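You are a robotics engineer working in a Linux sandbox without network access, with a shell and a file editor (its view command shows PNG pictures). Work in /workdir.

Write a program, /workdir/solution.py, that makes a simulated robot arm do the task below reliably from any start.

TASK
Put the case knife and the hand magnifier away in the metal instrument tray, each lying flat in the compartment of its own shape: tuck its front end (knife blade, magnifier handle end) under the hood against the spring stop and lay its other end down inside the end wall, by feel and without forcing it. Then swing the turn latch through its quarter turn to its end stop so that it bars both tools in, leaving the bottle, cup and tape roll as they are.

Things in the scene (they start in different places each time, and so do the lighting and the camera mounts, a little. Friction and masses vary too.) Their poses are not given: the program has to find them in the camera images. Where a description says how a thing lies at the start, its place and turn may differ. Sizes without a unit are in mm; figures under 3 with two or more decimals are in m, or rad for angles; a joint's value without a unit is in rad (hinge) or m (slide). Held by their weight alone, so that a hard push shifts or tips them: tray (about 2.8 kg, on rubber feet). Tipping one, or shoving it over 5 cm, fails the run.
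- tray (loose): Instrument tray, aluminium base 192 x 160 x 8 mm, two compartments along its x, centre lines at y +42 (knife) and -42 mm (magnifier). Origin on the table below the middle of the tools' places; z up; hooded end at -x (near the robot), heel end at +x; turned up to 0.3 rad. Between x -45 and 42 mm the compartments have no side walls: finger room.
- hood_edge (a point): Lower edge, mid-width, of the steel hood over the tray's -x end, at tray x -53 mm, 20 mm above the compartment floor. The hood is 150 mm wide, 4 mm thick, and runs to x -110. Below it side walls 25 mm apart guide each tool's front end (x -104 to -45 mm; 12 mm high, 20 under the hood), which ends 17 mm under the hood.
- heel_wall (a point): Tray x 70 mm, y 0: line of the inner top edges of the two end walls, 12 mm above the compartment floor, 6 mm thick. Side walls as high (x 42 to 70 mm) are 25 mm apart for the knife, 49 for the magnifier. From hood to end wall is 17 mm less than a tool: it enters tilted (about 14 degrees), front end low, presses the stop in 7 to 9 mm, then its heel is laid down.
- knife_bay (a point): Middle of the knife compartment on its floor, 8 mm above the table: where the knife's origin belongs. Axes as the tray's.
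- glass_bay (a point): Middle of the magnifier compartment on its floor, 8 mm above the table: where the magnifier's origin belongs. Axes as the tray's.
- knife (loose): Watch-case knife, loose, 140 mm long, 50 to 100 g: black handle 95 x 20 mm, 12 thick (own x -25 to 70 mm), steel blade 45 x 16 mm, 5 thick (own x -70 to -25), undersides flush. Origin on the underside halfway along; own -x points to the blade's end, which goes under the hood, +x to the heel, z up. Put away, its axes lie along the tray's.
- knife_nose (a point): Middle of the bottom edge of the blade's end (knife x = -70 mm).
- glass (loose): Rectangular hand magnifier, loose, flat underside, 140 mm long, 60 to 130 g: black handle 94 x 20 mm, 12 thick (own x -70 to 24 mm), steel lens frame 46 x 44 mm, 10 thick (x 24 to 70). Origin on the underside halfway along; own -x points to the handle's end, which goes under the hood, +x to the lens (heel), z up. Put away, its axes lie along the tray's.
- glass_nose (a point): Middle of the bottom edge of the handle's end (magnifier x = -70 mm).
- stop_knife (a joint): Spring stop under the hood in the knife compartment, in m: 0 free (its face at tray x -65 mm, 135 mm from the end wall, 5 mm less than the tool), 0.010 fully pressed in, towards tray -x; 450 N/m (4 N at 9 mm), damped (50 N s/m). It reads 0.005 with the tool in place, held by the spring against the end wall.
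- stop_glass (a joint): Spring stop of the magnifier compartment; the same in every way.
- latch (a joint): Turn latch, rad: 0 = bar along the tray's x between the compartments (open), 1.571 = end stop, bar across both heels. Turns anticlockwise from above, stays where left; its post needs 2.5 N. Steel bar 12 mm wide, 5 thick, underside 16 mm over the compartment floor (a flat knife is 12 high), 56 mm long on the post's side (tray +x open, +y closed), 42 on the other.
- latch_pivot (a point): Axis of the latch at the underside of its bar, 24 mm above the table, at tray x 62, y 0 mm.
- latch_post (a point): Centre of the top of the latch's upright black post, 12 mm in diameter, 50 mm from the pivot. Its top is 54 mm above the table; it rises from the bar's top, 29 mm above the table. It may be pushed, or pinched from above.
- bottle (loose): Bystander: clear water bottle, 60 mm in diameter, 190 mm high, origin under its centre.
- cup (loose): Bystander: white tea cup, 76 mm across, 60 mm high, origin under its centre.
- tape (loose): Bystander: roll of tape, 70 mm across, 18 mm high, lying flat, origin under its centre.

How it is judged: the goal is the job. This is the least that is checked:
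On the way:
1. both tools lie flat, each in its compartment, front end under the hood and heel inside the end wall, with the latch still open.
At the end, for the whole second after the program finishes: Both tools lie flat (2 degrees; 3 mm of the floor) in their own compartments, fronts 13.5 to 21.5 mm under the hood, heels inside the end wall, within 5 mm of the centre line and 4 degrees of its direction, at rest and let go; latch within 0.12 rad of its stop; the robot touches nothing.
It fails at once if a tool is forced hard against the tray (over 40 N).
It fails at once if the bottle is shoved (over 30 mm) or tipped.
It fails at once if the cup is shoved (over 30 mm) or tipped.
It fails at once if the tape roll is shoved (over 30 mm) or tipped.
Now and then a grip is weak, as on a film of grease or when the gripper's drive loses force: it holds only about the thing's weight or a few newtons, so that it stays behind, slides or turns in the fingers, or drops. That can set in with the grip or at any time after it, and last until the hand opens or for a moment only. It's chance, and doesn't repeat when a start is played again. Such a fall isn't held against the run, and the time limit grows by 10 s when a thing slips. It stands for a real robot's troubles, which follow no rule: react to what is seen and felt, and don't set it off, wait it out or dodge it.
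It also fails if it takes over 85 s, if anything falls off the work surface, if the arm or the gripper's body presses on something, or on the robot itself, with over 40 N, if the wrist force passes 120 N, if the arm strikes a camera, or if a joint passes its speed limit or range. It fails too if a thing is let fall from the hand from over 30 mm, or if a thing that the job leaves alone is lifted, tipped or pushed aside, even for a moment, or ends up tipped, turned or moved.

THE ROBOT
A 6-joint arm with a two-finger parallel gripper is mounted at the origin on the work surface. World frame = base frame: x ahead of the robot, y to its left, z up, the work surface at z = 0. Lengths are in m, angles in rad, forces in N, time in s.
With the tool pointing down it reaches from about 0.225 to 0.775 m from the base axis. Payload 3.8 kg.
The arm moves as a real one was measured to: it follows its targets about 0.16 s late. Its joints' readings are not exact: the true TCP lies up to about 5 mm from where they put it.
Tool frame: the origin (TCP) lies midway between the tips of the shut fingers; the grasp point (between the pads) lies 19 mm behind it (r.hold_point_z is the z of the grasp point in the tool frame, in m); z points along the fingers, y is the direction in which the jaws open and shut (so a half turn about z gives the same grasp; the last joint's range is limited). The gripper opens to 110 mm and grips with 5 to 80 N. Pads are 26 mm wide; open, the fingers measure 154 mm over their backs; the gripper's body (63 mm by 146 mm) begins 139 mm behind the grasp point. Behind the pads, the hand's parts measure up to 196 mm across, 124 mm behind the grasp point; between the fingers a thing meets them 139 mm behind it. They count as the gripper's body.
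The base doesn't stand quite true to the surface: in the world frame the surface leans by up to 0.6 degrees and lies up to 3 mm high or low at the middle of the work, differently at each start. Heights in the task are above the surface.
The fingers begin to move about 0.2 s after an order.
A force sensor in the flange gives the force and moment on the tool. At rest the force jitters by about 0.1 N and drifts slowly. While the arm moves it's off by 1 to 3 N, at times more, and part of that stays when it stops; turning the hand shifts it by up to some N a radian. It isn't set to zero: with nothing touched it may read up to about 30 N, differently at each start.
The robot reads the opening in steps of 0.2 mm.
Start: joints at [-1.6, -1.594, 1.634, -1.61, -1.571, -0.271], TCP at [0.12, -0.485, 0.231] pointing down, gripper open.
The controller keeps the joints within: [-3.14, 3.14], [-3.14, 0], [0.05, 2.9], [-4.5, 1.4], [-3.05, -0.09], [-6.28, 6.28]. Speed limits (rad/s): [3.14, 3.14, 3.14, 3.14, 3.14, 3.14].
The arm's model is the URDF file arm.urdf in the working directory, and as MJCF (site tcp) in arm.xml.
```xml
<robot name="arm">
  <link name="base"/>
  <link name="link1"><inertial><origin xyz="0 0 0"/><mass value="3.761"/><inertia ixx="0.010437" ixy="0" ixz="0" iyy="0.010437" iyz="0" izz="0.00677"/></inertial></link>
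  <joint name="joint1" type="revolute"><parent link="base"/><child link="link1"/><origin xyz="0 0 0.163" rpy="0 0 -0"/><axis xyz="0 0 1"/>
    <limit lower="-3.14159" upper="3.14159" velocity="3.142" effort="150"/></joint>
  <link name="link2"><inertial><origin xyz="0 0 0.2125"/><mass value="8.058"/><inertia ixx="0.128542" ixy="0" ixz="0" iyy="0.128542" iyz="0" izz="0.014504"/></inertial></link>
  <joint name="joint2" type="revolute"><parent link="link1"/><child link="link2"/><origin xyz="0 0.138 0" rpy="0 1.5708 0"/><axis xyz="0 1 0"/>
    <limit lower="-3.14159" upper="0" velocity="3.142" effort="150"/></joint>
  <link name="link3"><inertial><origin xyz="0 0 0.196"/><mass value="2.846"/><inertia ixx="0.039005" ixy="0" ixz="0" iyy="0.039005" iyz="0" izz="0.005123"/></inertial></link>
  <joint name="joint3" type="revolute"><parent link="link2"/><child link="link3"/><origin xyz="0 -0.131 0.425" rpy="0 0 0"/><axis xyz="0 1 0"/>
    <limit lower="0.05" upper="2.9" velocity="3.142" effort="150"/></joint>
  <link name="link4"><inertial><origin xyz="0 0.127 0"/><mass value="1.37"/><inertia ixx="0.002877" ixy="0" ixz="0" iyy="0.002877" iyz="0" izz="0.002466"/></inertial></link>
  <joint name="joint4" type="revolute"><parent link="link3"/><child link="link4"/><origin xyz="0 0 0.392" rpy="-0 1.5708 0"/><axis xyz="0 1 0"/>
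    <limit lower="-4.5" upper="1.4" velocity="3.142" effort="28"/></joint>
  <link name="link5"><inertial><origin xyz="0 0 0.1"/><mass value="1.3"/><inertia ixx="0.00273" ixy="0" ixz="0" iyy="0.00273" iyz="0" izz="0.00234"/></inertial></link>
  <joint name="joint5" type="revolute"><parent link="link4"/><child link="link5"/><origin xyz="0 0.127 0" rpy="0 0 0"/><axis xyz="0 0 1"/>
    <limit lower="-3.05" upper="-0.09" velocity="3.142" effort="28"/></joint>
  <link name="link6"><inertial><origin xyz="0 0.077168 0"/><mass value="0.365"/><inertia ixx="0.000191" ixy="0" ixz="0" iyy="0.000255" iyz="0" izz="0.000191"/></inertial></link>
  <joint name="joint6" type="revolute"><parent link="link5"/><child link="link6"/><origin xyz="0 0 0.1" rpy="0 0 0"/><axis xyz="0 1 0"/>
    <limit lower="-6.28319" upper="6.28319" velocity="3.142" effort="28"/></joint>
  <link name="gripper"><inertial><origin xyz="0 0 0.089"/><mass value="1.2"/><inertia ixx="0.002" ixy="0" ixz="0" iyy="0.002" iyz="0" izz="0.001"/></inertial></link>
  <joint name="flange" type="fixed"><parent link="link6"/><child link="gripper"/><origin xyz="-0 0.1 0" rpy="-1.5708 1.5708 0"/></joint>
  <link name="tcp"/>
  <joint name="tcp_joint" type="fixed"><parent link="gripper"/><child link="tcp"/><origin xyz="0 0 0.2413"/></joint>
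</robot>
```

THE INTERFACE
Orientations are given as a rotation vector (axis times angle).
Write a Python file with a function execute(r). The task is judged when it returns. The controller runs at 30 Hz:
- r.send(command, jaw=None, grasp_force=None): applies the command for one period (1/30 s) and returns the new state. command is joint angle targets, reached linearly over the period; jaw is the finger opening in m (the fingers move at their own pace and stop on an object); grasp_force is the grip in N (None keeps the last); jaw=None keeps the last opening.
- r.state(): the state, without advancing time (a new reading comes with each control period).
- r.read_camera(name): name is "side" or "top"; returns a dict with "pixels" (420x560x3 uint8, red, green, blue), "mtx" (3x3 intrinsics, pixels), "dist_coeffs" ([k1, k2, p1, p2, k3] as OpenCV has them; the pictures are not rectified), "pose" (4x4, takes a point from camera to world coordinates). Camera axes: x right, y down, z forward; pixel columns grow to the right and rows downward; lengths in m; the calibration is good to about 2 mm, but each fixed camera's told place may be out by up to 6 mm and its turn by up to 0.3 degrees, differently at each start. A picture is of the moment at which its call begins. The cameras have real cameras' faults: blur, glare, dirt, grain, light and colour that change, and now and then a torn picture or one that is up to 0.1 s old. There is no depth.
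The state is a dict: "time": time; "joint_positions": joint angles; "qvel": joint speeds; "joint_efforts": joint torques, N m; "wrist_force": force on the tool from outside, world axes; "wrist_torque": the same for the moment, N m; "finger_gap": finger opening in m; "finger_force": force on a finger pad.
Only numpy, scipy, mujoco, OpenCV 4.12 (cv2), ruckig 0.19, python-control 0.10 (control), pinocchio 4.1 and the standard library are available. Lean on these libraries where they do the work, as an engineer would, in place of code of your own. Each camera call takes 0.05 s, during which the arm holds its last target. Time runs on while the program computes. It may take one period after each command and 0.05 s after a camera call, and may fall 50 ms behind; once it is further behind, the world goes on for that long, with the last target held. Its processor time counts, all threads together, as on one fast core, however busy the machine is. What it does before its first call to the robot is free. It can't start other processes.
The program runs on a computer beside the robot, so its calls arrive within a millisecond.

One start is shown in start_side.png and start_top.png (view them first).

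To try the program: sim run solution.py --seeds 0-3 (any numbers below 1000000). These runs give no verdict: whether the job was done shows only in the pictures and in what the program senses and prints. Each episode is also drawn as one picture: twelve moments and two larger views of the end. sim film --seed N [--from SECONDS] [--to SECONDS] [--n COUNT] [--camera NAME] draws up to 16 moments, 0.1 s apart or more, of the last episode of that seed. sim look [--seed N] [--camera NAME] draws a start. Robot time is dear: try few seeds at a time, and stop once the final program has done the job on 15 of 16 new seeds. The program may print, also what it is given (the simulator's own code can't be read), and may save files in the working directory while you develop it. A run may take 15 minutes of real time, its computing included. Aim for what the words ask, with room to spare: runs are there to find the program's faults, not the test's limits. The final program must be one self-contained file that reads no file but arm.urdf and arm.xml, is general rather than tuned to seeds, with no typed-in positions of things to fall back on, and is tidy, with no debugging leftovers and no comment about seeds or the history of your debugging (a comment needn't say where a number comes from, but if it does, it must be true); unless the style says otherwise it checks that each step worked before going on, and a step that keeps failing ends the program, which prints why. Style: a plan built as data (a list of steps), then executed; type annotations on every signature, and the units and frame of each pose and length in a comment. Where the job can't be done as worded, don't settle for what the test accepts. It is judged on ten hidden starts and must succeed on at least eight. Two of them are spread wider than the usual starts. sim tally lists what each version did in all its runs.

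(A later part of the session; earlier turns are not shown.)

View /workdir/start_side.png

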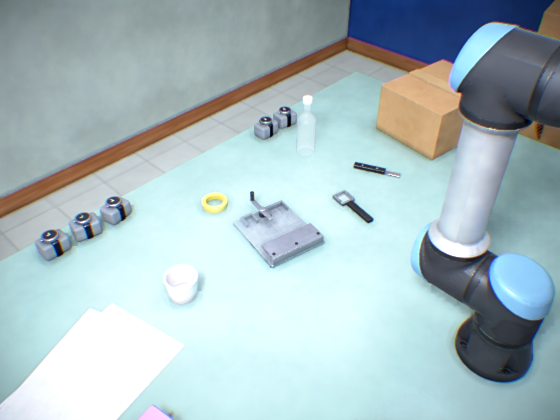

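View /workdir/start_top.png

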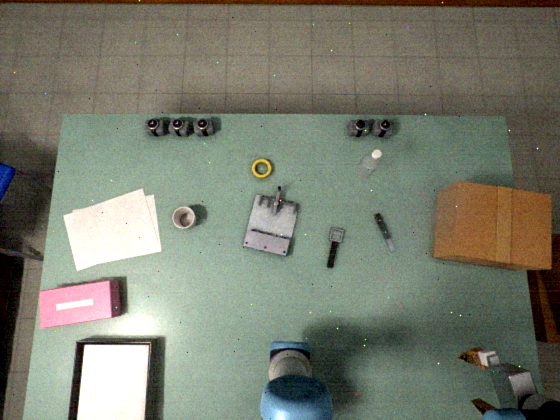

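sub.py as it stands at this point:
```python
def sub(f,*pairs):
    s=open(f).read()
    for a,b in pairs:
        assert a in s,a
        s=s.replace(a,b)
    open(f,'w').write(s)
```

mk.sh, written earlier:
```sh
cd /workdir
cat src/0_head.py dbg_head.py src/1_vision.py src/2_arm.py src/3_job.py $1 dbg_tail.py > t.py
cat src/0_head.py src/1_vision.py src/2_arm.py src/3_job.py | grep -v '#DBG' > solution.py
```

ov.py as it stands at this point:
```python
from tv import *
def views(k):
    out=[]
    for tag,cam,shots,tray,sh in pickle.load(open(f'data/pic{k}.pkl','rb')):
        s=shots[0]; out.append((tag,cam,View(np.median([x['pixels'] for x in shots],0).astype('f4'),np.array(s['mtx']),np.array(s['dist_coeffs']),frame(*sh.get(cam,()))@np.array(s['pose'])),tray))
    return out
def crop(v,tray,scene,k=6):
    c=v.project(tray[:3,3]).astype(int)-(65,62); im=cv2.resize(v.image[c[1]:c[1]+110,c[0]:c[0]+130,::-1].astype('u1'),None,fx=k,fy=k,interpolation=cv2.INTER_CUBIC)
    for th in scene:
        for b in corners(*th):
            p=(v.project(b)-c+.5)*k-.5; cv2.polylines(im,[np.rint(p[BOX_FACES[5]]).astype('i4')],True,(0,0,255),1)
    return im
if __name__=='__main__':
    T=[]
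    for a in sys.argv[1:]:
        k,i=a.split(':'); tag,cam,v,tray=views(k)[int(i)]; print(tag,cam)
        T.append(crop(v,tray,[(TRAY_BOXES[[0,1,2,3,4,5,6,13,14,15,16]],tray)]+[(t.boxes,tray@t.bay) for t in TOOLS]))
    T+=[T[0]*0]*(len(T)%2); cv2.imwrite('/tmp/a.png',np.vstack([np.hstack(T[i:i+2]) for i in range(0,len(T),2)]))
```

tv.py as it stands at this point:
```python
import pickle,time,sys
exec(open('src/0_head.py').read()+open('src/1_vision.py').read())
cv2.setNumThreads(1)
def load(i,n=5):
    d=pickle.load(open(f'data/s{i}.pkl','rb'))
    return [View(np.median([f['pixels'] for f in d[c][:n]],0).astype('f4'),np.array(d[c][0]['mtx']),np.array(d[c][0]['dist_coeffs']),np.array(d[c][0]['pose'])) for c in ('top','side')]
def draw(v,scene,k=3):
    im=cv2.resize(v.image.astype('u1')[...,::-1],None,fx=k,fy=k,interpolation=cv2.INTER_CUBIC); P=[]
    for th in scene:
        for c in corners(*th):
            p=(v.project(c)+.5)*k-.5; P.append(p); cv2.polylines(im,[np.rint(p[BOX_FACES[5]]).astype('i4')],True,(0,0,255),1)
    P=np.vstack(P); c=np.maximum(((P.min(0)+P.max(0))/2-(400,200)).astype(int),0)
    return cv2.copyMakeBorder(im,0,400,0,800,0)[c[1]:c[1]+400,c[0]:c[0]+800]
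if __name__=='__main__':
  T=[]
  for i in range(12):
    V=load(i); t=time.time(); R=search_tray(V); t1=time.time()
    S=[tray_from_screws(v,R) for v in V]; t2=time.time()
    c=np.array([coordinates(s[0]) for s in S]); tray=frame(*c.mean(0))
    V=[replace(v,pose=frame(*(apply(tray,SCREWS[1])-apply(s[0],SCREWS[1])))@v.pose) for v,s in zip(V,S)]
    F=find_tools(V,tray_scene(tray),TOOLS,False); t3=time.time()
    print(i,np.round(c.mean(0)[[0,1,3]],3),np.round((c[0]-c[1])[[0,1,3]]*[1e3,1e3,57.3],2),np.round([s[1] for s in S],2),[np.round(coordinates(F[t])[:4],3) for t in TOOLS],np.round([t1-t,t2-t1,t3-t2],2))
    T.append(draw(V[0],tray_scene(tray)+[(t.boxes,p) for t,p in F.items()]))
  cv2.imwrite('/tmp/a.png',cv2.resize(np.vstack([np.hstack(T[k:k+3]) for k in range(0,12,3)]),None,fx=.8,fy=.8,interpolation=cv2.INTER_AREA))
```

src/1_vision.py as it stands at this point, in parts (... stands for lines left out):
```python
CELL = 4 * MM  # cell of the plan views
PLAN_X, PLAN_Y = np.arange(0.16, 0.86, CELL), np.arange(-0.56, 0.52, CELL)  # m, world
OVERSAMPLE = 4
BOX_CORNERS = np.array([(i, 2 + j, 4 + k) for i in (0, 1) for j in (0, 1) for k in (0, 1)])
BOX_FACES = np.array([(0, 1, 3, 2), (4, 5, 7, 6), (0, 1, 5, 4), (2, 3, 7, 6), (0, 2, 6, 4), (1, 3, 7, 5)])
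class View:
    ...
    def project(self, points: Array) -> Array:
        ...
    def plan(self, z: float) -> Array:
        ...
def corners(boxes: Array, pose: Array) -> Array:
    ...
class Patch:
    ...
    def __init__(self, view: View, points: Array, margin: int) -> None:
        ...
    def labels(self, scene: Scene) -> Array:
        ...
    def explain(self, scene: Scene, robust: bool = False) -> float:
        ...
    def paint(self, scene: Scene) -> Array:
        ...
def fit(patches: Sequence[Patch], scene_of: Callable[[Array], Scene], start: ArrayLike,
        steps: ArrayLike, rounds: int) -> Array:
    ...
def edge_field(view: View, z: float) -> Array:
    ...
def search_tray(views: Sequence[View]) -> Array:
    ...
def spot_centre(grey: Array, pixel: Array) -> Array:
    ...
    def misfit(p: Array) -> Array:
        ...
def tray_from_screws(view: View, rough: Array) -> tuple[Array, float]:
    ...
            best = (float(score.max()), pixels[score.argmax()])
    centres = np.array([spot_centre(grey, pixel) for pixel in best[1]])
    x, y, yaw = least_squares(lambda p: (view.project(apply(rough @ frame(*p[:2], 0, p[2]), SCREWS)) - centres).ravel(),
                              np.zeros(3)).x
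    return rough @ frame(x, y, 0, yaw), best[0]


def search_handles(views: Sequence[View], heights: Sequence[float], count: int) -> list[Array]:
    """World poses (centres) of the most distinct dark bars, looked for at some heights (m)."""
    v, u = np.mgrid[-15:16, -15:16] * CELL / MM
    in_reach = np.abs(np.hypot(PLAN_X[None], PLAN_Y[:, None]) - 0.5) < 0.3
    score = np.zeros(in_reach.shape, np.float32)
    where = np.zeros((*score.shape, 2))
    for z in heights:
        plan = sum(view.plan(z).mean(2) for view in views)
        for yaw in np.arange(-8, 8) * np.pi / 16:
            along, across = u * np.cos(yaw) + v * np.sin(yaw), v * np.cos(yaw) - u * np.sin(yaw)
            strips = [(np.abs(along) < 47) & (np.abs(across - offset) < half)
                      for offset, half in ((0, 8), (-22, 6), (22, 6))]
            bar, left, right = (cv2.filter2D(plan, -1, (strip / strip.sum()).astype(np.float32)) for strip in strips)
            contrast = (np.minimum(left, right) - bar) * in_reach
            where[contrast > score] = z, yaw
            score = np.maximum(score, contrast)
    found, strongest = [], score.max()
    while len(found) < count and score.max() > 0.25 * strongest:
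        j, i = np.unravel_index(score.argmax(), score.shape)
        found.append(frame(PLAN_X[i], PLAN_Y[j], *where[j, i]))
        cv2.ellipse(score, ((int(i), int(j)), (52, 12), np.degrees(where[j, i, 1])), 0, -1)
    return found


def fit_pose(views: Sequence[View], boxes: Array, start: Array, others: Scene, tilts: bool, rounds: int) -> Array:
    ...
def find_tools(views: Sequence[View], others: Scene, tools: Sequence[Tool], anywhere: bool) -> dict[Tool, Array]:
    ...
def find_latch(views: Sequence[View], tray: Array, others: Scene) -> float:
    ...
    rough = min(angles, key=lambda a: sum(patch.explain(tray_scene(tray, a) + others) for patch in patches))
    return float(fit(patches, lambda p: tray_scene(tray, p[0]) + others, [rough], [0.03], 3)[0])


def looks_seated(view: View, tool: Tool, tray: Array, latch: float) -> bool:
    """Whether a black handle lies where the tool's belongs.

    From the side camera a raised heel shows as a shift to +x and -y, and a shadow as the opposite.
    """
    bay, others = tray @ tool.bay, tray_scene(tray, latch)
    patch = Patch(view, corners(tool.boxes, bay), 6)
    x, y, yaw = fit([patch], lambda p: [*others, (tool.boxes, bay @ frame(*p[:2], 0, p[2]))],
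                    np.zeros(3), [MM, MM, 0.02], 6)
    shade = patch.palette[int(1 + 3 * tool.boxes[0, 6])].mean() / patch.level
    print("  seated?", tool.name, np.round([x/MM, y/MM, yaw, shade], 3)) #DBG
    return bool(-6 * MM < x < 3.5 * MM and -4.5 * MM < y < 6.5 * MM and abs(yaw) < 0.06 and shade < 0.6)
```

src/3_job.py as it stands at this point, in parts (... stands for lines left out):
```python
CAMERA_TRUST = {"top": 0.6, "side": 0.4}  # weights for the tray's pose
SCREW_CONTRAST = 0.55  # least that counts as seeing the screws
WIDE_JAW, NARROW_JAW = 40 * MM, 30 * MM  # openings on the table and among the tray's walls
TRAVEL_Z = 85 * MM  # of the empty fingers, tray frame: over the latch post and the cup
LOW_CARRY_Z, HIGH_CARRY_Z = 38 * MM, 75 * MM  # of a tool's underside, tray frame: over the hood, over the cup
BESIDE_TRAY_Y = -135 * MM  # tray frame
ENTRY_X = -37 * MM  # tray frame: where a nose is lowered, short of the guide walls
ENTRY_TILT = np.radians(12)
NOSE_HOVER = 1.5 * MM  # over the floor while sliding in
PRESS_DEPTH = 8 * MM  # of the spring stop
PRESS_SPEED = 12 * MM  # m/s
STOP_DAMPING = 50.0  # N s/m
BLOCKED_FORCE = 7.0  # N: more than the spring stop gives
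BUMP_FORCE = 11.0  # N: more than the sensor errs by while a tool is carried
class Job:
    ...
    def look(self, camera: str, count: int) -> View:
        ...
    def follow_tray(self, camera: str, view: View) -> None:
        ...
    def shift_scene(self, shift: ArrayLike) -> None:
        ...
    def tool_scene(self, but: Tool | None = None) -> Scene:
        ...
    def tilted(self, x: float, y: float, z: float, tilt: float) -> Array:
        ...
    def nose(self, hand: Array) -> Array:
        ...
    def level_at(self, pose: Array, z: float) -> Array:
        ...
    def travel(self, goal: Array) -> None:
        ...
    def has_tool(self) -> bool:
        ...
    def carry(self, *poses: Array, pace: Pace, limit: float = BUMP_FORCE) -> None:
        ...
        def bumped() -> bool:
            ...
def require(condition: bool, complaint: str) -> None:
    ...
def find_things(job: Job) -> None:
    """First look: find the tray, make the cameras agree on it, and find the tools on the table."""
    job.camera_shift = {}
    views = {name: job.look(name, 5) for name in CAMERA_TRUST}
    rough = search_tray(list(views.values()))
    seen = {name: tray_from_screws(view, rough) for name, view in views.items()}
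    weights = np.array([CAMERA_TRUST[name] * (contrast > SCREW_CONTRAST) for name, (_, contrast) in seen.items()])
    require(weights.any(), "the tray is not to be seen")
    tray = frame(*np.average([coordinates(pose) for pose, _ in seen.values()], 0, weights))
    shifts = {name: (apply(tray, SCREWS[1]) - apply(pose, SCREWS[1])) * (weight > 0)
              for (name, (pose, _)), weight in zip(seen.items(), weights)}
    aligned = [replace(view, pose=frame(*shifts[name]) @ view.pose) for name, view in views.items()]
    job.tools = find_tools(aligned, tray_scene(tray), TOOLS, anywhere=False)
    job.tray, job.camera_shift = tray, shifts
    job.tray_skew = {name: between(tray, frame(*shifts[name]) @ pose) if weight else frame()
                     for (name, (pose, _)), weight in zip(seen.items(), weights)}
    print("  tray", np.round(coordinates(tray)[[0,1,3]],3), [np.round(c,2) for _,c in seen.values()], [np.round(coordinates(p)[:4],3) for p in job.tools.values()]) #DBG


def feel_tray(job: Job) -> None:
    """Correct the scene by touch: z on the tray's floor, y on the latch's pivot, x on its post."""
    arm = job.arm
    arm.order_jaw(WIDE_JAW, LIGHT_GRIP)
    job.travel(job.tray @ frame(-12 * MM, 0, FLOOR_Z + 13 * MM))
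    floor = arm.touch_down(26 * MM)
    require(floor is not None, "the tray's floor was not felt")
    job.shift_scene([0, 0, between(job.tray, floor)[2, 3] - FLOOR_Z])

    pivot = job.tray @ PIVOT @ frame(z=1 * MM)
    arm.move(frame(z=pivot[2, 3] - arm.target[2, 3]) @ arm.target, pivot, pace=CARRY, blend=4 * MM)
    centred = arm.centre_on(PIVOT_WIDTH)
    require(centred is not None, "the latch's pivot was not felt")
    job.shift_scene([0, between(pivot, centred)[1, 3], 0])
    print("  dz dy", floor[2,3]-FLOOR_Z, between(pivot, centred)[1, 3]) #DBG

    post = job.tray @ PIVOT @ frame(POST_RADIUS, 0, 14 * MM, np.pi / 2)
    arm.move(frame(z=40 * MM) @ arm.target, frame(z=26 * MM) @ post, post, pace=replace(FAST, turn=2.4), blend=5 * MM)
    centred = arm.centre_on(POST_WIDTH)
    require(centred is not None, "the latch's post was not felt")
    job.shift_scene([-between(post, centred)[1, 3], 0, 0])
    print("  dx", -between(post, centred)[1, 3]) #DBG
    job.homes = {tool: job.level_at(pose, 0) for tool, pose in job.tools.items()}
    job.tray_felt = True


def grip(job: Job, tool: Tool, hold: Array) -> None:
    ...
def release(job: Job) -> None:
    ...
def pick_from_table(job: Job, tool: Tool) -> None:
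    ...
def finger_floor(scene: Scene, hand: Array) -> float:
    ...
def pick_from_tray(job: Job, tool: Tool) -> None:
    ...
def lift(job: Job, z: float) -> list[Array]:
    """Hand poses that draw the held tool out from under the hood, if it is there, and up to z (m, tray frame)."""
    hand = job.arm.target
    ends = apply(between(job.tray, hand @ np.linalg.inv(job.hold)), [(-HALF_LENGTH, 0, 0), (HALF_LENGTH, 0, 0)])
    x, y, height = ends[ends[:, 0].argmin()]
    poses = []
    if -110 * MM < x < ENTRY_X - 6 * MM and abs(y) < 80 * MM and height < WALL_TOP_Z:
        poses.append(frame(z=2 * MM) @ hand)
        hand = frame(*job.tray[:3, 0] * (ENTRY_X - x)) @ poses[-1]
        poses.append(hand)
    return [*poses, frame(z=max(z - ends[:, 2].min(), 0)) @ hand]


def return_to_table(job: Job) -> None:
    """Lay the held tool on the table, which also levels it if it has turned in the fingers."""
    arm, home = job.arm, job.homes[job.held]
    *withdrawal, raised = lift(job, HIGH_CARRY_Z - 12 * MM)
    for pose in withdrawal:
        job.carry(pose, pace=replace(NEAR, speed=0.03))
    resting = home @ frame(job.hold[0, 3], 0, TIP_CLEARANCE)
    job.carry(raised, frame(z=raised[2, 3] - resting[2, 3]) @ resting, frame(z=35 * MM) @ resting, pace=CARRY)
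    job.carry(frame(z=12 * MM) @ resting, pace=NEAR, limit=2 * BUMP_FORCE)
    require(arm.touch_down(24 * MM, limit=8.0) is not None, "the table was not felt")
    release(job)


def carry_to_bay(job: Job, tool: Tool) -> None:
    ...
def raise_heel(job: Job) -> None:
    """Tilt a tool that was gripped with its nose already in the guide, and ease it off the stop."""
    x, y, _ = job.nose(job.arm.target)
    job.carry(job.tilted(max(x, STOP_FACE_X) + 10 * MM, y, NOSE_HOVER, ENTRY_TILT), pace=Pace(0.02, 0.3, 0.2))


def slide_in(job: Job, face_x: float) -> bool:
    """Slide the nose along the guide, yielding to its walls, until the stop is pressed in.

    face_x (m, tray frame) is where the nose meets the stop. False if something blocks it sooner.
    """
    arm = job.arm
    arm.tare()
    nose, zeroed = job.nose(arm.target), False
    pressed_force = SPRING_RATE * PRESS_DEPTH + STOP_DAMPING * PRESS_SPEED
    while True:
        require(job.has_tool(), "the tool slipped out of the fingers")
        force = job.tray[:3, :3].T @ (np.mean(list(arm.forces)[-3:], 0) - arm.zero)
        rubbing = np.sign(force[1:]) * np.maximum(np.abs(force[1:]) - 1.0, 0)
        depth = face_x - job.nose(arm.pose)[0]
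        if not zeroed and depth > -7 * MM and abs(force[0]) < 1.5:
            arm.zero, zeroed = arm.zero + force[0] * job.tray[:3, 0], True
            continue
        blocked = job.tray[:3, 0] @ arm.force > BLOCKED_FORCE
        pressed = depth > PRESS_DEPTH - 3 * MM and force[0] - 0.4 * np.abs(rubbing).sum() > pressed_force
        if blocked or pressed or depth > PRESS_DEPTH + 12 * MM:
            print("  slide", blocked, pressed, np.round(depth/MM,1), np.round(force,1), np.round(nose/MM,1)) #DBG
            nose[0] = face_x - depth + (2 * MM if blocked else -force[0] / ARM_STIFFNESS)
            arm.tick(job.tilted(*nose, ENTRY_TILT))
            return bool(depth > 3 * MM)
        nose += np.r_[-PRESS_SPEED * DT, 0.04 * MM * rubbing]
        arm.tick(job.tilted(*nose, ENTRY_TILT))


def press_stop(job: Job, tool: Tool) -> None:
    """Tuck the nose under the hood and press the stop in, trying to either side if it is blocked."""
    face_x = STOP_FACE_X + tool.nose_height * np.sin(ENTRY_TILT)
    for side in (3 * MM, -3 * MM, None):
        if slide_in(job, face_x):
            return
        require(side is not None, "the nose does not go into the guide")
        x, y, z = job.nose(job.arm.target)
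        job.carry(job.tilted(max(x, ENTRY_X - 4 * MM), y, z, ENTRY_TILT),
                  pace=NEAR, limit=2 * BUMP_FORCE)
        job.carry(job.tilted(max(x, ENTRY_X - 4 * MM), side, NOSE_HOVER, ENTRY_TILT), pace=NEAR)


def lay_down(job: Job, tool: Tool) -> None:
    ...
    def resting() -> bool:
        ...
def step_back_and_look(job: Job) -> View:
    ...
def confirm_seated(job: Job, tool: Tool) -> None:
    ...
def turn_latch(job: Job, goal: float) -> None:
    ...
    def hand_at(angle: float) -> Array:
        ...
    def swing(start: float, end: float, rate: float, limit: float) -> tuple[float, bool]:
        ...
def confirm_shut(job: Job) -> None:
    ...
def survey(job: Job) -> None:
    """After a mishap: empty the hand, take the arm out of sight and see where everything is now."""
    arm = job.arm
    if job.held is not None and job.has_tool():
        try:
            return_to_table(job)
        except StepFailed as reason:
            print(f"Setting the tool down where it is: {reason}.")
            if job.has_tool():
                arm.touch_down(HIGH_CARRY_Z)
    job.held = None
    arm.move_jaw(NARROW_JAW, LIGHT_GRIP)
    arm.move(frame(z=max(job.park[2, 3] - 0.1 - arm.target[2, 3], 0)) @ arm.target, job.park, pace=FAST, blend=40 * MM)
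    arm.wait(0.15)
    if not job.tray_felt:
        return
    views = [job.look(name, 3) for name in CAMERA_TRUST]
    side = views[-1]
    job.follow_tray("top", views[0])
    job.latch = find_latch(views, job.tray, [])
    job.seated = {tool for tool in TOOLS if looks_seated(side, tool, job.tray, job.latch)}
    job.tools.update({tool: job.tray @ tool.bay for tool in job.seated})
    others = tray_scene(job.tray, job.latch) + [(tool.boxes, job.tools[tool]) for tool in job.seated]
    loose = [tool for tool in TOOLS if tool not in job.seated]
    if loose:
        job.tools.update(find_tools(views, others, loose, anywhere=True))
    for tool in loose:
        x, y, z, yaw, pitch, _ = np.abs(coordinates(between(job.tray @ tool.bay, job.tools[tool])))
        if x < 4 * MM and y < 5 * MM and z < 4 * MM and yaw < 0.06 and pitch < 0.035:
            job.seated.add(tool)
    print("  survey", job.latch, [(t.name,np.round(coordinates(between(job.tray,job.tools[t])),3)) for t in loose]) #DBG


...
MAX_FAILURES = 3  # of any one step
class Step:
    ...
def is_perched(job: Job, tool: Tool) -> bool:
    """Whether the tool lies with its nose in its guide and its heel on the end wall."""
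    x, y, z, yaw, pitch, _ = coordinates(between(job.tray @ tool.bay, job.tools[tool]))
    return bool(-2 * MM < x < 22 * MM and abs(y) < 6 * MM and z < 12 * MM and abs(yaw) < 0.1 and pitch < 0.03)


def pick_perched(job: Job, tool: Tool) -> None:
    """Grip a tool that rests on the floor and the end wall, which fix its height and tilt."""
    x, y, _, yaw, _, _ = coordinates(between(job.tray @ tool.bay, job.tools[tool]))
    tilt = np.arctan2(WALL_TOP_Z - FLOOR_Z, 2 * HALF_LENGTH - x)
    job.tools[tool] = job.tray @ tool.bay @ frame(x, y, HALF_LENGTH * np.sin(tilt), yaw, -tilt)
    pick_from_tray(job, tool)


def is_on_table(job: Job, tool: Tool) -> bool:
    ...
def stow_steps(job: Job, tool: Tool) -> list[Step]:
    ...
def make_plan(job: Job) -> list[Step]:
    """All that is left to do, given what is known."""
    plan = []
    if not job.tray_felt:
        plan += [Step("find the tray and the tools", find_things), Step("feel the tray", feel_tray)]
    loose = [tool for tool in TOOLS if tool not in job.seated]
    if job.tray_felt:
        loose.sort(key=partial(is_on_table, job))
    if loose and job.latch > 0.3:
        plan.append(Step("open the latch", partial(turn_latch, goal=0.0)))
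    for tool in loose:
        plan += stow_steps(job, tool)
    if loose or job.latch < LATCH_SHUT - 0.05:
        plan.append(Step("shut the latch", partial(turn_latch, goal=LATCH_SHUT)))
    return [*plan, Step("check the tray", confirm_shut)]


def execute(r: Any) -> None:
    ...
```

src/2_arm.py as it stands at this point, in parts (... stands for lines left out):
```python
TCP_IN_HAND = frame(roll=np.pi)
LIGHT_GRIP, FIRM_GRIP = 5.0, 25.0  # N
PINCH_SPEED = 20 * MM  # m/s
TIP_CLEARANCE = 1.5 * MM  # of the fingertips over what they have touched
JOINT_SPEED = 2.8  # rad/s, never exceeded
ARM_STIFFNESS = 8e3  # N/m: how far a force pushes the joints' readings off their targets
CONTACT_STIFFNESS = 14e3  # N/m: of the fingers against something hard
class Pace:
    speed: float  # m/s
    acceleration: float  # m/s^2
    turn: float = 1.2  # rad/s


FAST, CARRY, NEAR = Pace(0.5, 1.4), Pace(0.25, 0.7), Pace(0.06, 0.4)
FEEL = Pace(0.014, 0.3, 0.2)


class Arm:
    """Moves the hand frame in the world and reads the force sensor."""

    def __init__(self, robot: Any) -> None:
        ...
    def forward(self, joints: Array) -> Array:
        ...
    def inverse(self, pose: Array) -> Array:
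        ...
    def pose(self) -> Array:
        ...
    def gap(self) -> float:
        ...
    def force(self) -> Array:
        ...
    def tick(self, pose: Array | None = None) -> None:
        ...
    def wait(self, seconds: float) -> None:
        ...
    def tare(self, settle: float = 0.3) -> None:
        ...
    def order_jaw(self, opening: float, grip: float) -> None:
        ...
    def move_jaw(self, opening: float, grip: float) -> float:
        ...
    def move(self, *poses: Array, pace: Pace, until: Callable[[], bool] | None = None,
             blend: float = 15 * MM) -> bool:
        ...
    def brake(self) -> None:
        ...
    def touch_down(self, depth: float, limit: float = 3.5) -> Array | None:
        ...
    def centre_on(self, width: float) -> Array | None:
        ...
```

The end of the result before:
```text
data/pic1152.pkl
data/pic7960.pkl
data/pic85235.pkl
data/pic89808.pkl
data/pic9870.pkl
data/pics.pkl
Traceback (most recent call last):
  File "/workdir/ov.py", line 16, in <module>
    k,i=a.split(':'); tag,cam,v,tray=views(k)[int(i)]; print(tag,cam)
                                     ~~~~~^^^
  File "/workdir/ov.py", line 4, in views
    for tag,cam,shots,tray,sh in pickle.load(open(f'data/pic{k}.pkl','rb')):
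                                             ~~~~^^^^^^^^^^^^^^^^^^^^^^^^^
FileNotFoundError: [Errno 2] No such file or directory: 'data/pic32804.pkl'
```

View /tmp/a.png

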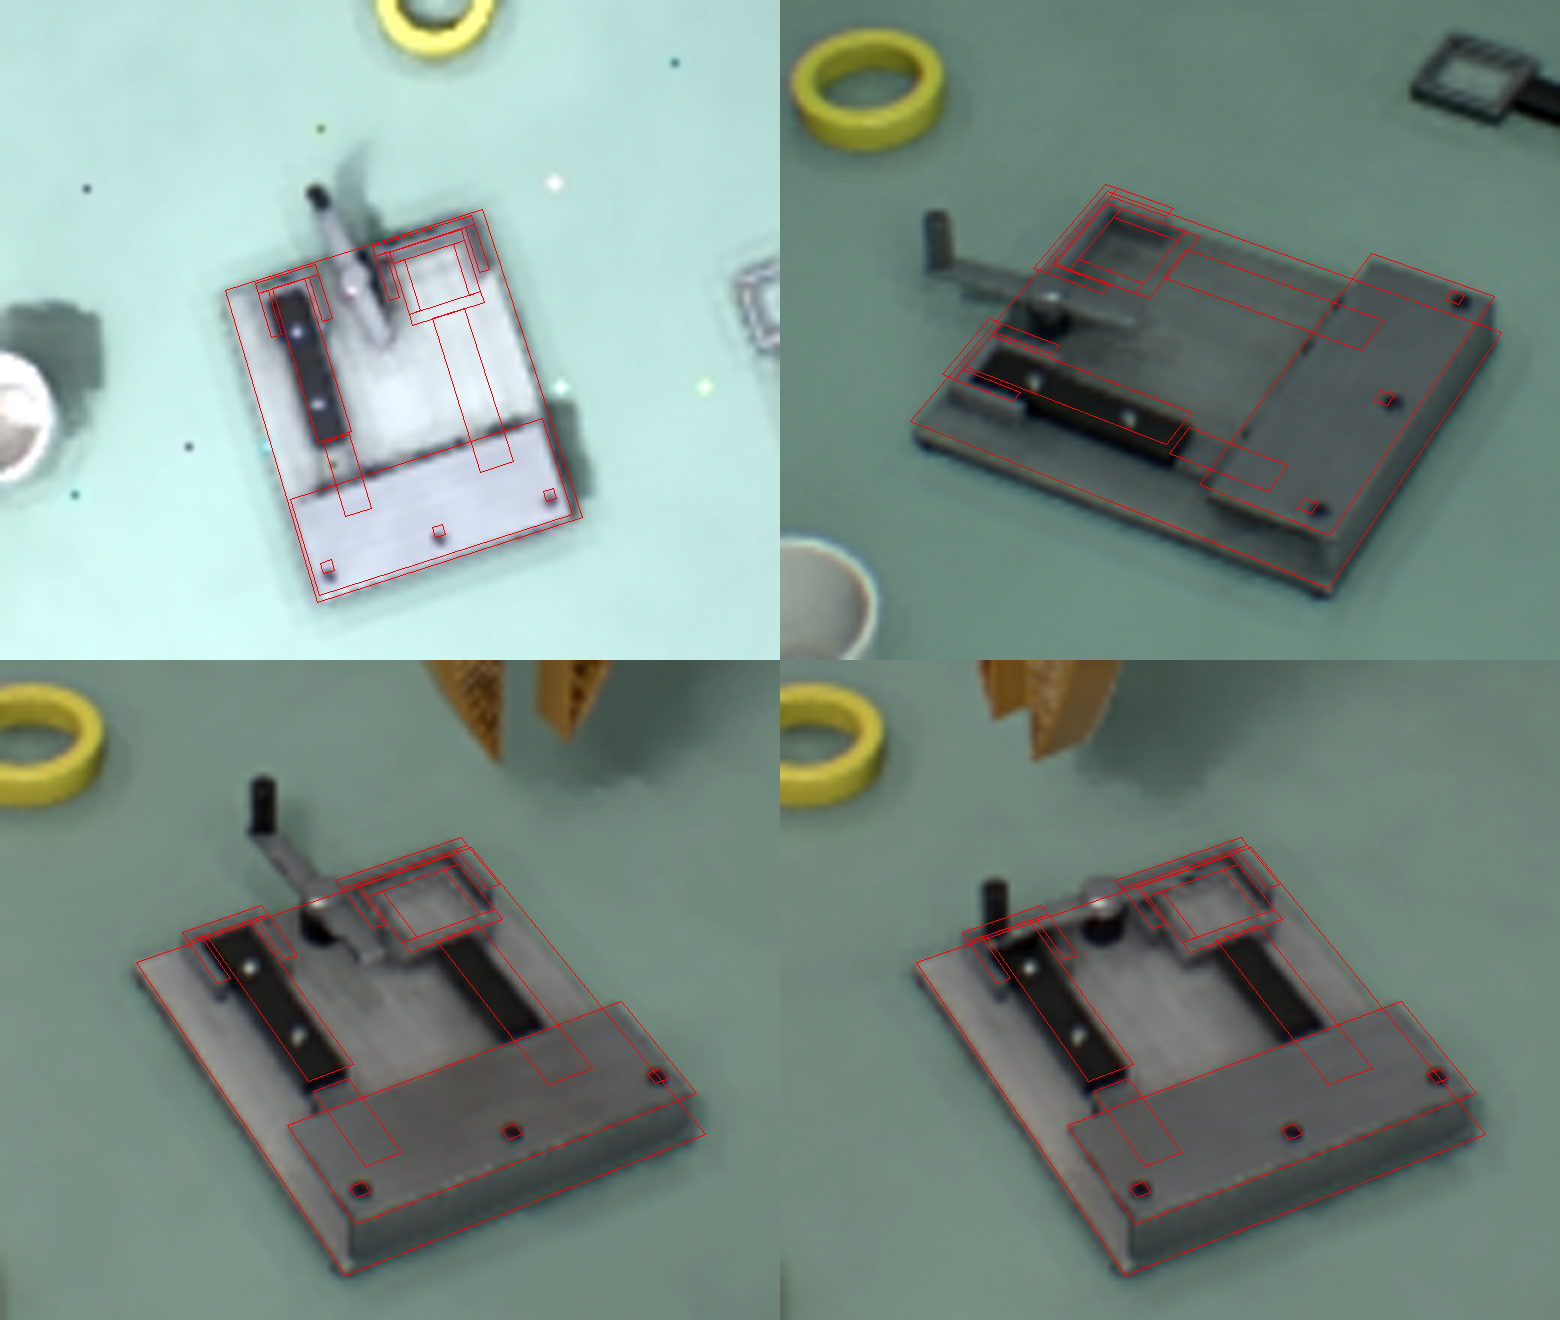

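```bash
cd /workdir; cat > t2.py <<'E'
from ov import *
T=[]
HEEL=TRAY_BOXES[1:7]
for i in range(12):
    V=load(i); R=search_tray(V); S=[tray_from_screws(v,R) for v in V]
    tray=frame(*np.average([coordinates(s[0]) for s in S],0,[.6,.4]))
    V=[replace(v,pose=frame(*(apply(tray,SCREWS[1])-apply(s[0],SCREWS[1])))@v.pose) for v,s in zip(V,S)]
    o=[]
    for v in V:
        P=Patch(v,np.vstack([corners(HEEL,tray).reshape(-1,3),corners(*tray_scene(tray)[1]).reshape(-1,3)]),3)
        o.append(fit([P],lambda p:tray_scene(tray@frame(p[0],p[1]),p[2]),[0,0,0],[MM,MM,.03],10)*[1e3,1e3,1])
    print(i,np.round(o,2).tolist(),np.round(np.degrees([coordinates(s[0])[3]-coordinates(tray)[3] for s in S]),2))
    if i in (3,6): T+=[crop(v,tray,[(TRAY_BOXES[[0,1,2,3,4,5,6,13,14,15,16]],tray),tray_scene(tray)[1]]) for v in V]
cv2.imwrite('/tmp/a.png',np.vstack([np.hstack(T[i:i+2]) for i in range(0,len(T),2)]))
E
OMP_NUM_THREADS=1 python3 t2.py; sim film --seed 3 --from 28.5 --to 47 --n 12 --camera side
```

View /tmp/a.png

```text
0 [[2.2, -0.42, 0.04], [-1.13, 2.08, 0.04]] [-0.08  0.12]
1 [[5.83, -6.17, 0.23], [-0.24, 2.14, 0.1]] [ 0.01 -0.01]
2 [[2.93, -3.75, 0.24], [2.3, 0.99, 0.14]] [ 0.14 -0.21]
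3 [[-0.11, -2.17, 0.13], [3.78, -0.62, 0.06]] [ 0.02 -0.04]
4 [[0.58, -0.53, 0.05], [-0.46, 1.83, 0.07]] [-0.21  0.32]
5 [[3.21, -1.76, 0.18], [1.14, 1.34, 0.1]] [ 0.15 -0.22]
6 [[2.64, -0.98, 0.1], [2.0, 0.88, 0.05]] [ 0.3  -0.45]
7 [[-0.33, -0.92, 0.09], [1.4, 1.06, 0.05]] [ 0.07 -0.11]
8 [[0.02, 0.86, 0.01], [1.1, 0.85, 0.02]] [-0.01  0.02]
9 [[2.41, -4.28, 0.22], [-1.26, 3.06, 0.1]] [-0.24  0.36]
10 [[4.55, -0.92, 0.04], [-1.11, 3.24, 0.02]] [-0.15  0.23]
11 [[5.99, 0.07, 0.15], [1.53, 0.04, 0.08]] [-0.07  0.11]
picture: /workdir/pics/part_1_3.png
```

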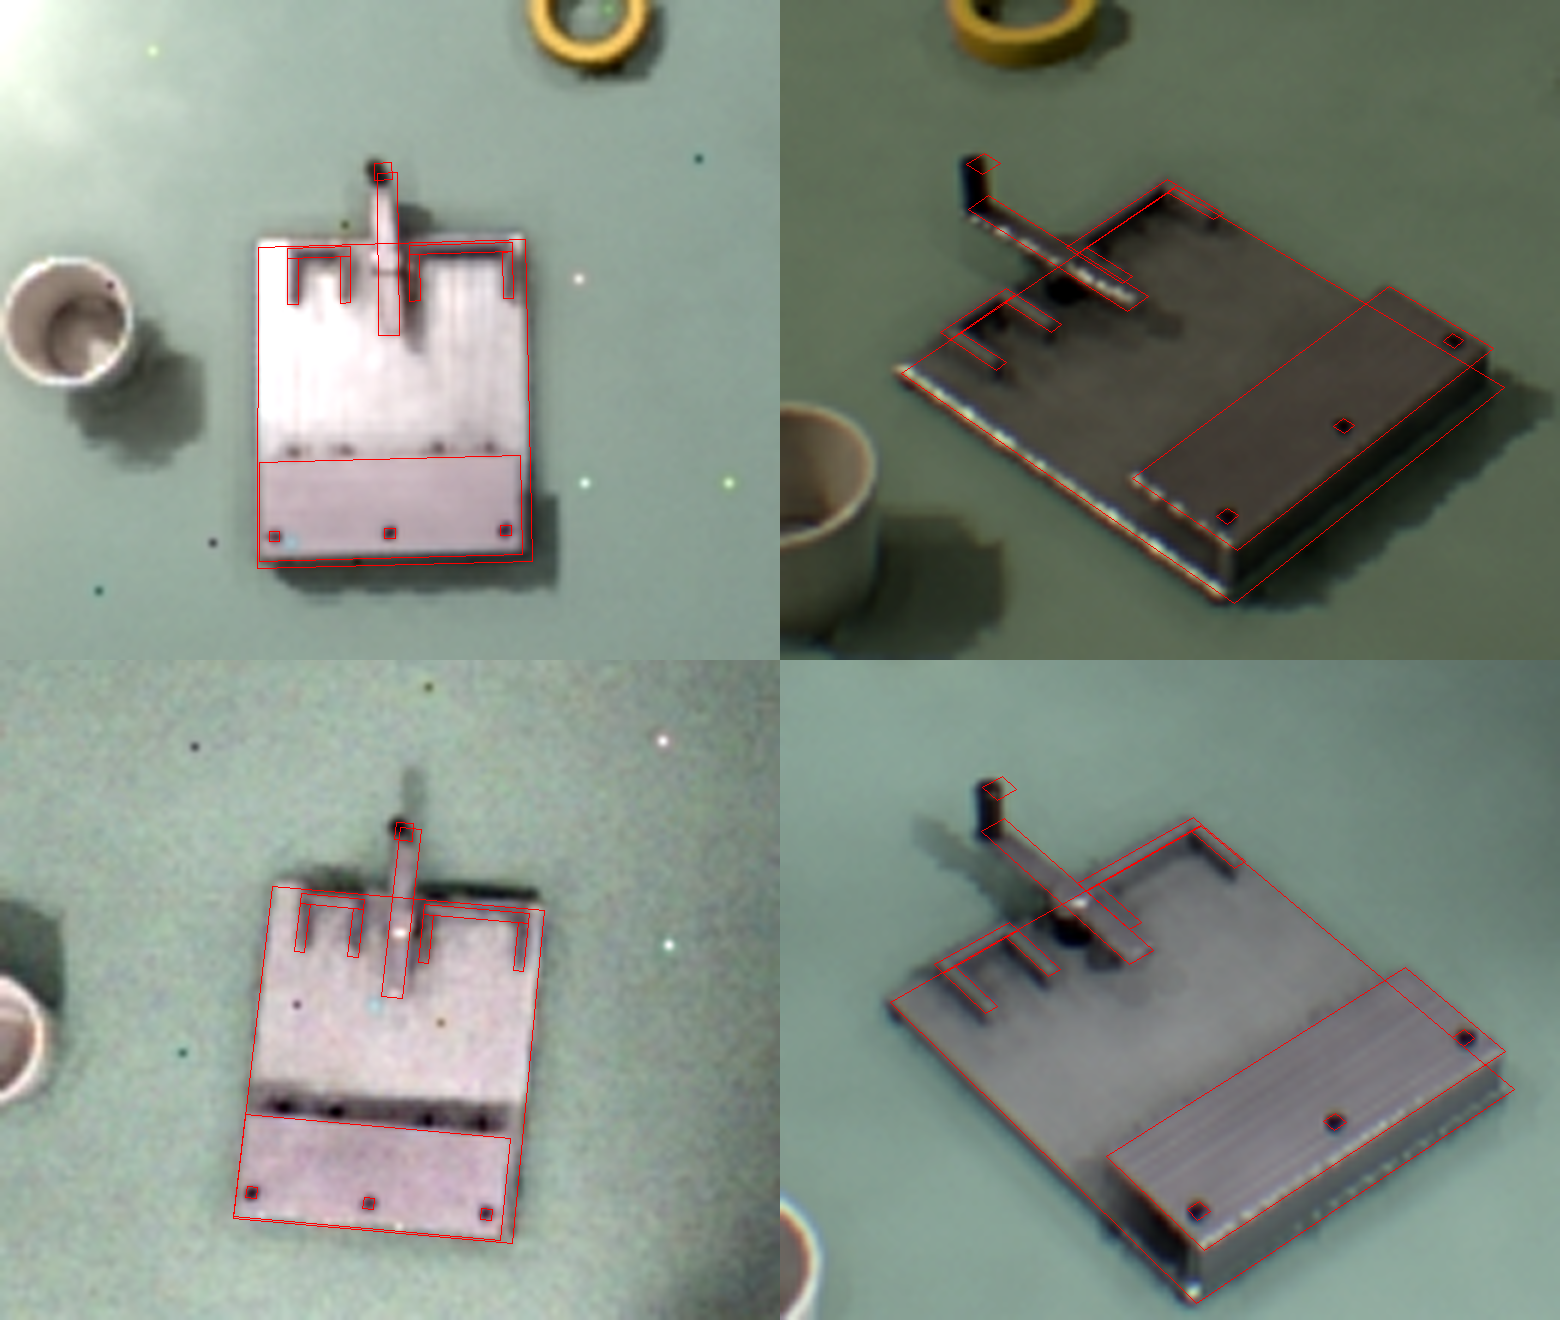

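```bash
cd /workdir; python3 - <<'E'
from sub import sub
sub('src/1_vision.py',("def search_handles(",'''def fit_heel_end(view: View, tray: Array) -> tuple[Array, float]:
    """Where a view shows the tray's heel end, as a shift (m, world), and the angle (rad) of the open latch."""
    heel_walls = TRAY_BOXES[TRAY_BOXES[:, 0] > 0]
    patch = Patch(view, np.concatenate([corners(heel_walls, tray), corners(*tray_scene(tray)[1])]), 3)
    x, y, latch = fit([patch], lambda p: tray_scene(frame(*p[:2]) @ tray, p[2]), np.zeros(3), [MM, MM, 0.03], 10)
    return np.array([x, y, 0]), float(latch)


def search_handles('''),
("return bool(-6 * MM < x < 3.5 * MM and -4.5 * MM < y < 6.5 * MM and abs(yaw) < 0.06 and shade < 0.6)",
 "return bool(x - y < 5.5 * MM and max(abs(x), abs(y)) < 6 * MM and abs(yaw) < 0.08 and shade < 0.6)"),
(", and a shadow as the opposite",""))
sub('src/3_job.py',('''    aligned = [replace''','''    heel_shift, job.latch = fit_heel_end(replace(views["side"], pose=frame(*shifts["side"]) @ views["side"].pose), tray)
    shifts["side"] = shifts["side"] - heel_shift
    aligned = [replace'''),
("post = job.tray @ PIVOT @ frame(POST_RADIUS, 0, 14 * MM, np.pi / 2)","post = job.tray @ PIVOT @ frame(yaw=job.latch) @ frame(POST_RADIUS, 0, 14 * MM, np.pi / 2)"),
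('''    x, y, height = ends[ends[:, 0].argmin()]
''','''    (x, y, height), rear = ends[ends[:, 0].argsort()]
'''),
('''        poses.append(frame(z=2 * MM) @ hand)
''','''        tilt = max(0.8 * ENTRY_TILT - (rear[2] - height) / (2 * HALF_LENGTH), 0)
        hinge = job.tray @ frame(x, y, height)
        poses.append(hinge @ frame(z=1 * MM, pitch=-tilt) @ between(hinge, hand))
'''),
("job.carry(pose, pace=replace(NEAR, speed=0.03))","job.carry(pose, pace=GENTLE, limit=BLOCKED_FORCE)"),
('''    job.carry(job.tilted(max(x, STOP_FACE_X) + 10 * MM, y, NOSE_HOVER, ENTRY_TILT), pace=Pace(0.02, 0.3, 0.2))
''','''    for nose_x in (x + 2 * MM, max(x, STOP_FACE_X) + 11 * MM):
        job.carry(job.tilted(nose_x, y, NOSE_HOVER, ENTRY_TILT), pace=GENTLE, limit=BLOCKED_FORCE)
'''),
('''            return bool(depth > 3 * MM)''','''            arm.wait(0.2 if blocked else 0)
            return bool(depth > 3 * MM)'''),
('''        job.carry(job.tilted(max(x, ENTRY_X - 4 * MM), y, z, ENTRY_TILT),
                  pace=NEAR, limit=2 * BUMP_FORCE)
        job.carry(job.tilted(max(x, ENTRY_X - 4 * MM), side, NOSE_HOVER, ENTRY_TILT), pace=NEAR)
''','''        x = max(x, ENTRY_X - 2 * MM)
        for pose in (job.tilted(x, y, z, ENTRY_TILT), job.tilted(x, side, NOSE_HOVER, ENTRY_TILT)):
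            job.carry(pose, pace=GENTLE, limit=BLOCKED_FORCE)
'''),
('''    for tool in loose:
        x, y, z, yaw, pitch, _ = np.abs(coordinates(between(job.tray @ tool.bay, job.tools[tool])))
        if x < 4 * MM and y < 5 * MM and z < 4 * MM and yaw < 0.06 and pitch < 0.035:
            job.seated.add(tool)
''',''),
("-2 * MM < x < 22 * MM","-4 * MM < x < 22 * MM"),
("2 * HALF_LENGTH - x)\n    job.tools[tool] = job.tray @ tool.bay @ frame(x, y,","2 * HALF_LENGTH - x)\n    job.tools[tool] = job.tray @ tool.bay @ frame(max(x, 3 * MM), y,"),
)
sub('src/2_arm.py',("FEEL = Pace(0.014, 0.3, 0.2)","GENTLE, FEEL = Pace(0.025, 0.3, 0.25), Pace(0.014, 0.3, 0.2)"),
("#DBG\n\n    def wait","#DBG\n        if self.state['time']>LIMIT[0]: raise SystemError('time') #DBG\n\n    def wait"))
E
echo "LIMIT=[84.0]" >> dbg_head.py
sh mk.sh; cat > run.sh <<'E'
cd /workdir; sim run t.py --seeds $1 > out.txt; cat out.txt >> all.txt; grep -v '^    \[(' out.txt | grep -v 'pinch gap\|drawn' | grep -vE '^    [0-9.]+ (press|lay the \w+ down|check the [km]|carry|feel|find)' | sed 's/np.float64//g; s/(forces smoothed.*limit)//'
E
sh run.sh 3,6,7,8,9,11
```

```text
seed 3: stopped at 84.02 s: the program stopped with an error, or used up its computing time (84.02 s, 3.0 s of it while the program computed)
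  peaks : {'wrist_N': 12.64, 'joint_speed': 0.84}
  printed:
    Traceback (most recent call last):
      File "/workdir/t.py", line 1096, in execute
        try: _execute(r)
             ~~~~~~~~^^^
      File "/workdir/t.py", line 1081, in execute
        step.run(job)
        ~~~~~~~~^^^^^
      File "/workdir/t.py", line 954, in turn_latch
        angle, stopped = swing(job.latch, goal + way * (slack - 0.15), 0.8, 12.0)
                         ~~~~~^^^^^^^^^^^^^^^^^^^^^^^^^^^^^^^^^^^^^^^^^^^^^^^^^^^
      File "/workdir/t.py", line 946, in swing
        arm.tick(hand_at(angle))
        ~~~~~~~~^^^^^^^^^^^^^^^^
      File "/workdir/t.py", line 504, in tick
        if self.state['time']>LIMIT[0]: raise SystemError('time') #DBG
                                        ^^^^^^^^^^^^^^^^^^^^^^^^^
    SystemError: time
      tray [0.575 0.159 0.049] [(0.76), (0.99)] [array([ 0.478, -0.287, -0.001, -0.135]), array([ 0.522, -0.129, -0.001,  0.133])]
      dz dy 0.0007071928805753806 0.004667618412812269
      dx 0.003277295118736756
    12.2 pick up the knife
      table -0.0024494055838839186
      slide False True 11.4 [ 4.4  0.5 -0.5] [-77.8   0.    1.5]
      lay True 0.10580563404348257 [-7.62520108e+01 -5.54008080e-02  1.32050272e-01]
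      tray moved [0.03 0.08 0.04] 1.01
      seated? knife [-3.139  1.203 -0.049  0.292]
    29.1 pick up the magnifier
      table -0.0016084604076213815
      slide False True 10.2 [ 4.3 -0.2 -0.5] [-75.    0.    1.5]
      lay True 0.10436563950550581 [-7.50052959e+01 -5.86568148e-02 -7.42346083e-02]
      tray moved [-0.04 -0.05  0.05] 1.0
      seated? magnifier [-1.484  1.397 -0.03   0.216]
    43.7 shut the latch
      latch True 1.6094248183699957
    49.3 check the tray
      tray moved [-0.19 -0.2  -0.04] 1.01
      latch seen 1.6147617033626727
      seated? knife [-4.158  1.228 -0.092  0.27 ]
    Could not check the tray: the knife has left its compartment.
    50.3 look again
      tray moved [-0.15  0.28  0.08] 0.85
      seated? knife [-4.155  1.155 -0.082  0.246]
      seated? magnifier [-1.423  1.62  -0.037  0.211]
      survey 1.6025737198243133 [('knife', array([ 0.002,  0.042,  0.006, -0.023, -0.092,  0.   ]))]
    54.3 open the latch
      latch True -0.040514610585533045
    61.3 grip the knife anew
    64.8 raise the knife's heel
      slide False True 6.8 [4.3 0.  0.6] [-73.2   1.2   1.5]
      lay True 2.8492069844441947 [-71.61696536   1.14296494   2.46133523]
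      tray moved [-0.27 -0.27 -0.14] 1.04
      seated? knife [-4.782  1.916 -0.05   0.275]
    70.9 shut the latch
      latch True 1.6188449932081757
    76.7 check the tray
      tray moved [-0.51 -0.46 -0.01] 0.98
      latch seen 1.6155657147217333
      seated? knife [-4.487  1.97  -0.092  0.279]
    Could not check the tray: the knife has left its compartment.
    77.6 look again
      tray moved [-0.55  0.31  0.17] 0.79
      seated? knife [-4.403  1.922 -0.08   0.241]
      seated? magnifier [-1.801  1.469 -0.036  0.209]
      survey 1.6023799749662697 [('knife', array([ 0.002,  0.042,  0.006, -0.028, -0.119,  0.   ]))]
    81.0 open the latch
    id 32804 end 84.0
seed 6: ran (52.48 s, 1.02 s of it while the program computed)
  peaks : {'wrist_N': 9.4, 'joint_speed': 0.84}
  printed:
      tray [ 0.488  0.174 -0.074] [(0.87), (0.98)] [array([ 0.525, -0.219,  0.   ,  0.019]), array([ 0.517, -0.337, -0.002,  0.612])]
      dz dy 0.006125039710397847 0.0035216542405037132
      dx 0.002253638073569486
    12.3 pick up the knife
      table -0.0010740043636753719
      slide False True 9.8 [ 4.3  0.1 -0. ] [-76.2   0.    1.5]
      lay True 0.10476848849695833 [-7.46184192e+01 -1.19073405e-02 -2.48460878e-01]
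      tray moved [ 0.03 -0.3  -0.11] 1.04
      seated? knife [-1.443  0.039 -0.044  0.266]
    28.4 pick up the magnifier
      table -0.0009267600835836292
      slide False True 9.7 [ 4.3  0.5 -0.2] [-74.6   0.    1.5]
      lay True 0.10627483271514841 [-7.44982608e+01 -1.37175643e-02 -4.93733503e-01]
      tray moved [-0.13 -0.37 -0.16] 1.06
      seated? magnifier [-1.485 -0.52  -0.029  0.162]
    44.3 shut the latch
      latch True 1.6140913021786794
    50.0 check the tray
      tray moved [-0.02  0.11  0.08] 1.02
      latch seen 1.5451469282997221
      seated? knife [-1.583  0.099 -0.049  0.245]
      seated? magnifier [-1.089 -0.233 -0.025  0.119]
    Both tools are put away and the latch is shut.
    id 64839 end 51.1
seed 7: ran (52.43 s, 0.82 s of it while the program computed)
  peaks : {'wrist_N': 9.31, 'joint_speed': 0.81}
  printed:
      tray [ 0.461  0.207 -0.163] [(0.86), (0.94)] [array([ 0.581, -0.403, -0.005,  0.164]), array([ 0.582, -0.156, -0.002,  0.04 ])]
      dz dy 0.00477957786554222 0.0021433848440546854
      dx 0.0031616996214594018
    12.4 pick up the knife
      table -0.0034126460227867006
      slide False True 7.4 [4.3 0.1 0.2] [-73.8  -0.    1.5]
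      lay True 0.10085970841646397 [-7.22323155e+01  2.98353158e-03  3.29201750e-01]
      tray moved [-0.05  0.17 -0.  ] 0.96
      seated? knife [-0.491 -0.311 -0.017  0.369]
    29.4 pick up the magnifier
      table -0.002020241770185723
      slide False True 8.1 [ 4.3 -0.4 -0.2] [-73.    0.    1.5]
      lay True 0.09279056252083553 [-7.29964620e+01 -2.35663779e-02 -5.48649574e-01]
      tray moved [ 0.   -0.09  0.  ] 0.96
      seated? magnifier [-0.047  0.383 -0.009  0.36 ]
    44.3 shut the latch
      latch True 1.6140045215491063
    50.0 check the tray
      tray moved [0.05 0.03 0.02] 0.94
      latch seen 1.557874509793691
      seated? knife [-0.361 -0.39  -0.014  0.351]
      seated? magnifier [-0.3    0.649 -0.035  0.32 ]
    Both tools are put away and the latch is shut.
    id 20414 end 51.0
seed 8: ran (52.38 s, 0.86 s of it while the program computed)
  peaks : {'wrist_N': 12.94, 'joint_speed': 0.84}
  printed:
      tray [0.498 0.135 0.174] [(0.89), (0.95)] [array([ 0.468, -0.248,  0.   , -0.486]), array([ 0.444, -0.344,  0.001, -0.148])]
      dz dy 0.0025789089370770422 0.005691819035420147
      dx 0.00466609322895406
    11.9 pick up the knife
      table 0.00027955334787157235
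      slide False True 11.4 [4.3 0.2 0.1] [-77.8   0.    1.5]
      lay True 0.11051054612504167 [-7.62226573e+01 -5.73129982e-02 -2.32930517e-01]
      tray moved [0.14 0.14 0.03] 0.96
      seated? knife [-1.218  1.453  0.003  0.361]
    28.8 pick up the magnifier
      table 0.0006341924001513517
      slide False True 9.8 [ 4.3  0.3 -0.6] [-74.6   0.    1.5]
      lay True 0.09033580922914687 [-74.70883004  -0.07546181  -0.13114949]
      tray moved [ 0.17 -0.01 -0.04] 0.97
      seated? magnifier [-0.95   1.707 -0.03   0.26 ]
    44.3 shut the latch
      latch True 1.6095364444688032
    50.0 check the tray
      tray moved [0.16 0.18 0.06] 0.96
      latch seen 1.5502744606005503
      seated? knife [ 0.236  1.553 -0.004  0.284]
      seated? magnifier [-1.431  1.993 -0.015  0.249]
    Both tools are put away and the latch is shut.
    id 69434 end 51.0
seed 9: ran (50.88 s, 0.63 s of it while the program computed)
  peaks : {'wrist_N': 10.23, 'joint_speed': 0.87}
  printed:
      tray [0.586 0.106 0.166] [(0.75), (0.93)] [array([ 0.615, -0.255, -0.005,  0.034]), array([ 0.413, -0.357, -0.004, -0.418])]
      dz dy 0.002103917418528181 -0.0052633789071182425
      dx 0.0006231045342716124
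    11.9 pick up the knife
      table 0.0012357546583591887
      slide False True 7.1 [ 4.3 -0.  -0.2] [-73.4  -0.    1.5]
      lay True 0.09035336659663913 [-7.20325588e+01 -4.58930506e-02 -3.18623879e-01]
      tray moved [ 0.1  -0.05  0.02] 0.94
      seated? knife [-0.707 -1.419 -0.031  0.364]
    27.8 pick up the magnifier
      table 0.0022245597232911016
      slide False True 6.6 [ 4.3 -0.   0.1] [-71.4  -0.    1.5]
      lay True 0.10024662447104718 [-71.44855569  -0.09671349  -0.24819326]
      tray moved [-0.05  0.05 -0.  ] 0.94
      seated? magnifier [-1.251  0.172 -0.003  0.282]
    43.0 shut the latch
      latch True 1.6095608861563915
    48.6 check the tray
      tray moved [ 0.05 -0.05  0.01] 0.94
      latch seen 1.6055108427858171
      seated? knife [ 0.236 -1.666 -0.051  0.33 ]
      seated? magnifier [-0.064  0.501  0.009  0.279]
    Both tools are put away and the latch is shut.
    id 93100 end 49.5
seed 11: ran (52.48 s, 0.66 s of it while the program computed)
  peaks : {'wrist_N': 11.82, 'joint_speed': 0.83}
  printed:
      tray [ 0.506  0.194 -0.279] [(0.64), (0.9)] [array([ 0.429, -0.286, -0.001, -0.312]), array([ 0.528, -0.409, -0.   , -0.002])]
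      dz dy -0.0009187558473370003 0.0023537076453420958
      dx 0.005373064345607914
    12.2 pick up the knife
      table 0.0010802865115536152
      slide False True 9.7 [ 4.3 -0.2 -0. ] [-76.2   0.    1.5]
      lay True 0.11765492225684443 [-7.43729960e+01 -3.99076750e-03 -4.11471326e-02]
      tray moved [0.18 0.32 0.12] 0.89
      seated? knife [-2.1    1.298  0.007  0.391]
    28.7 pick up the magnifier
      table 0.0027369468649277107
      slide False True 6.9 [ 4.2  0.2 -0.3] [-71.8   0.    1.5]
      lay True 0.08945980090690424 [-7.18092878e+01 -5.23231400e-02  4.04766527e-02]
      tray moved [0.25 0.24 0.07] 0.9
      seated? magnifier [-1.047  1.427 -0.023  0.267]
    44.5 shut the latch
      latch True 1.6140063413751633
    50.2 check the tray
      tray moved [ 0.2  -0.21 -0.2 ] 0.91
      latch seen 1.5307127803148228
      seated? knife [-0.564  1.355  0.002  0.305]
      seated? magnifier [-0.992  1.469 -0.021  0.292]
    Both tools are put away and the latch is shut.
    id 30623 end 51.2
6 run
```

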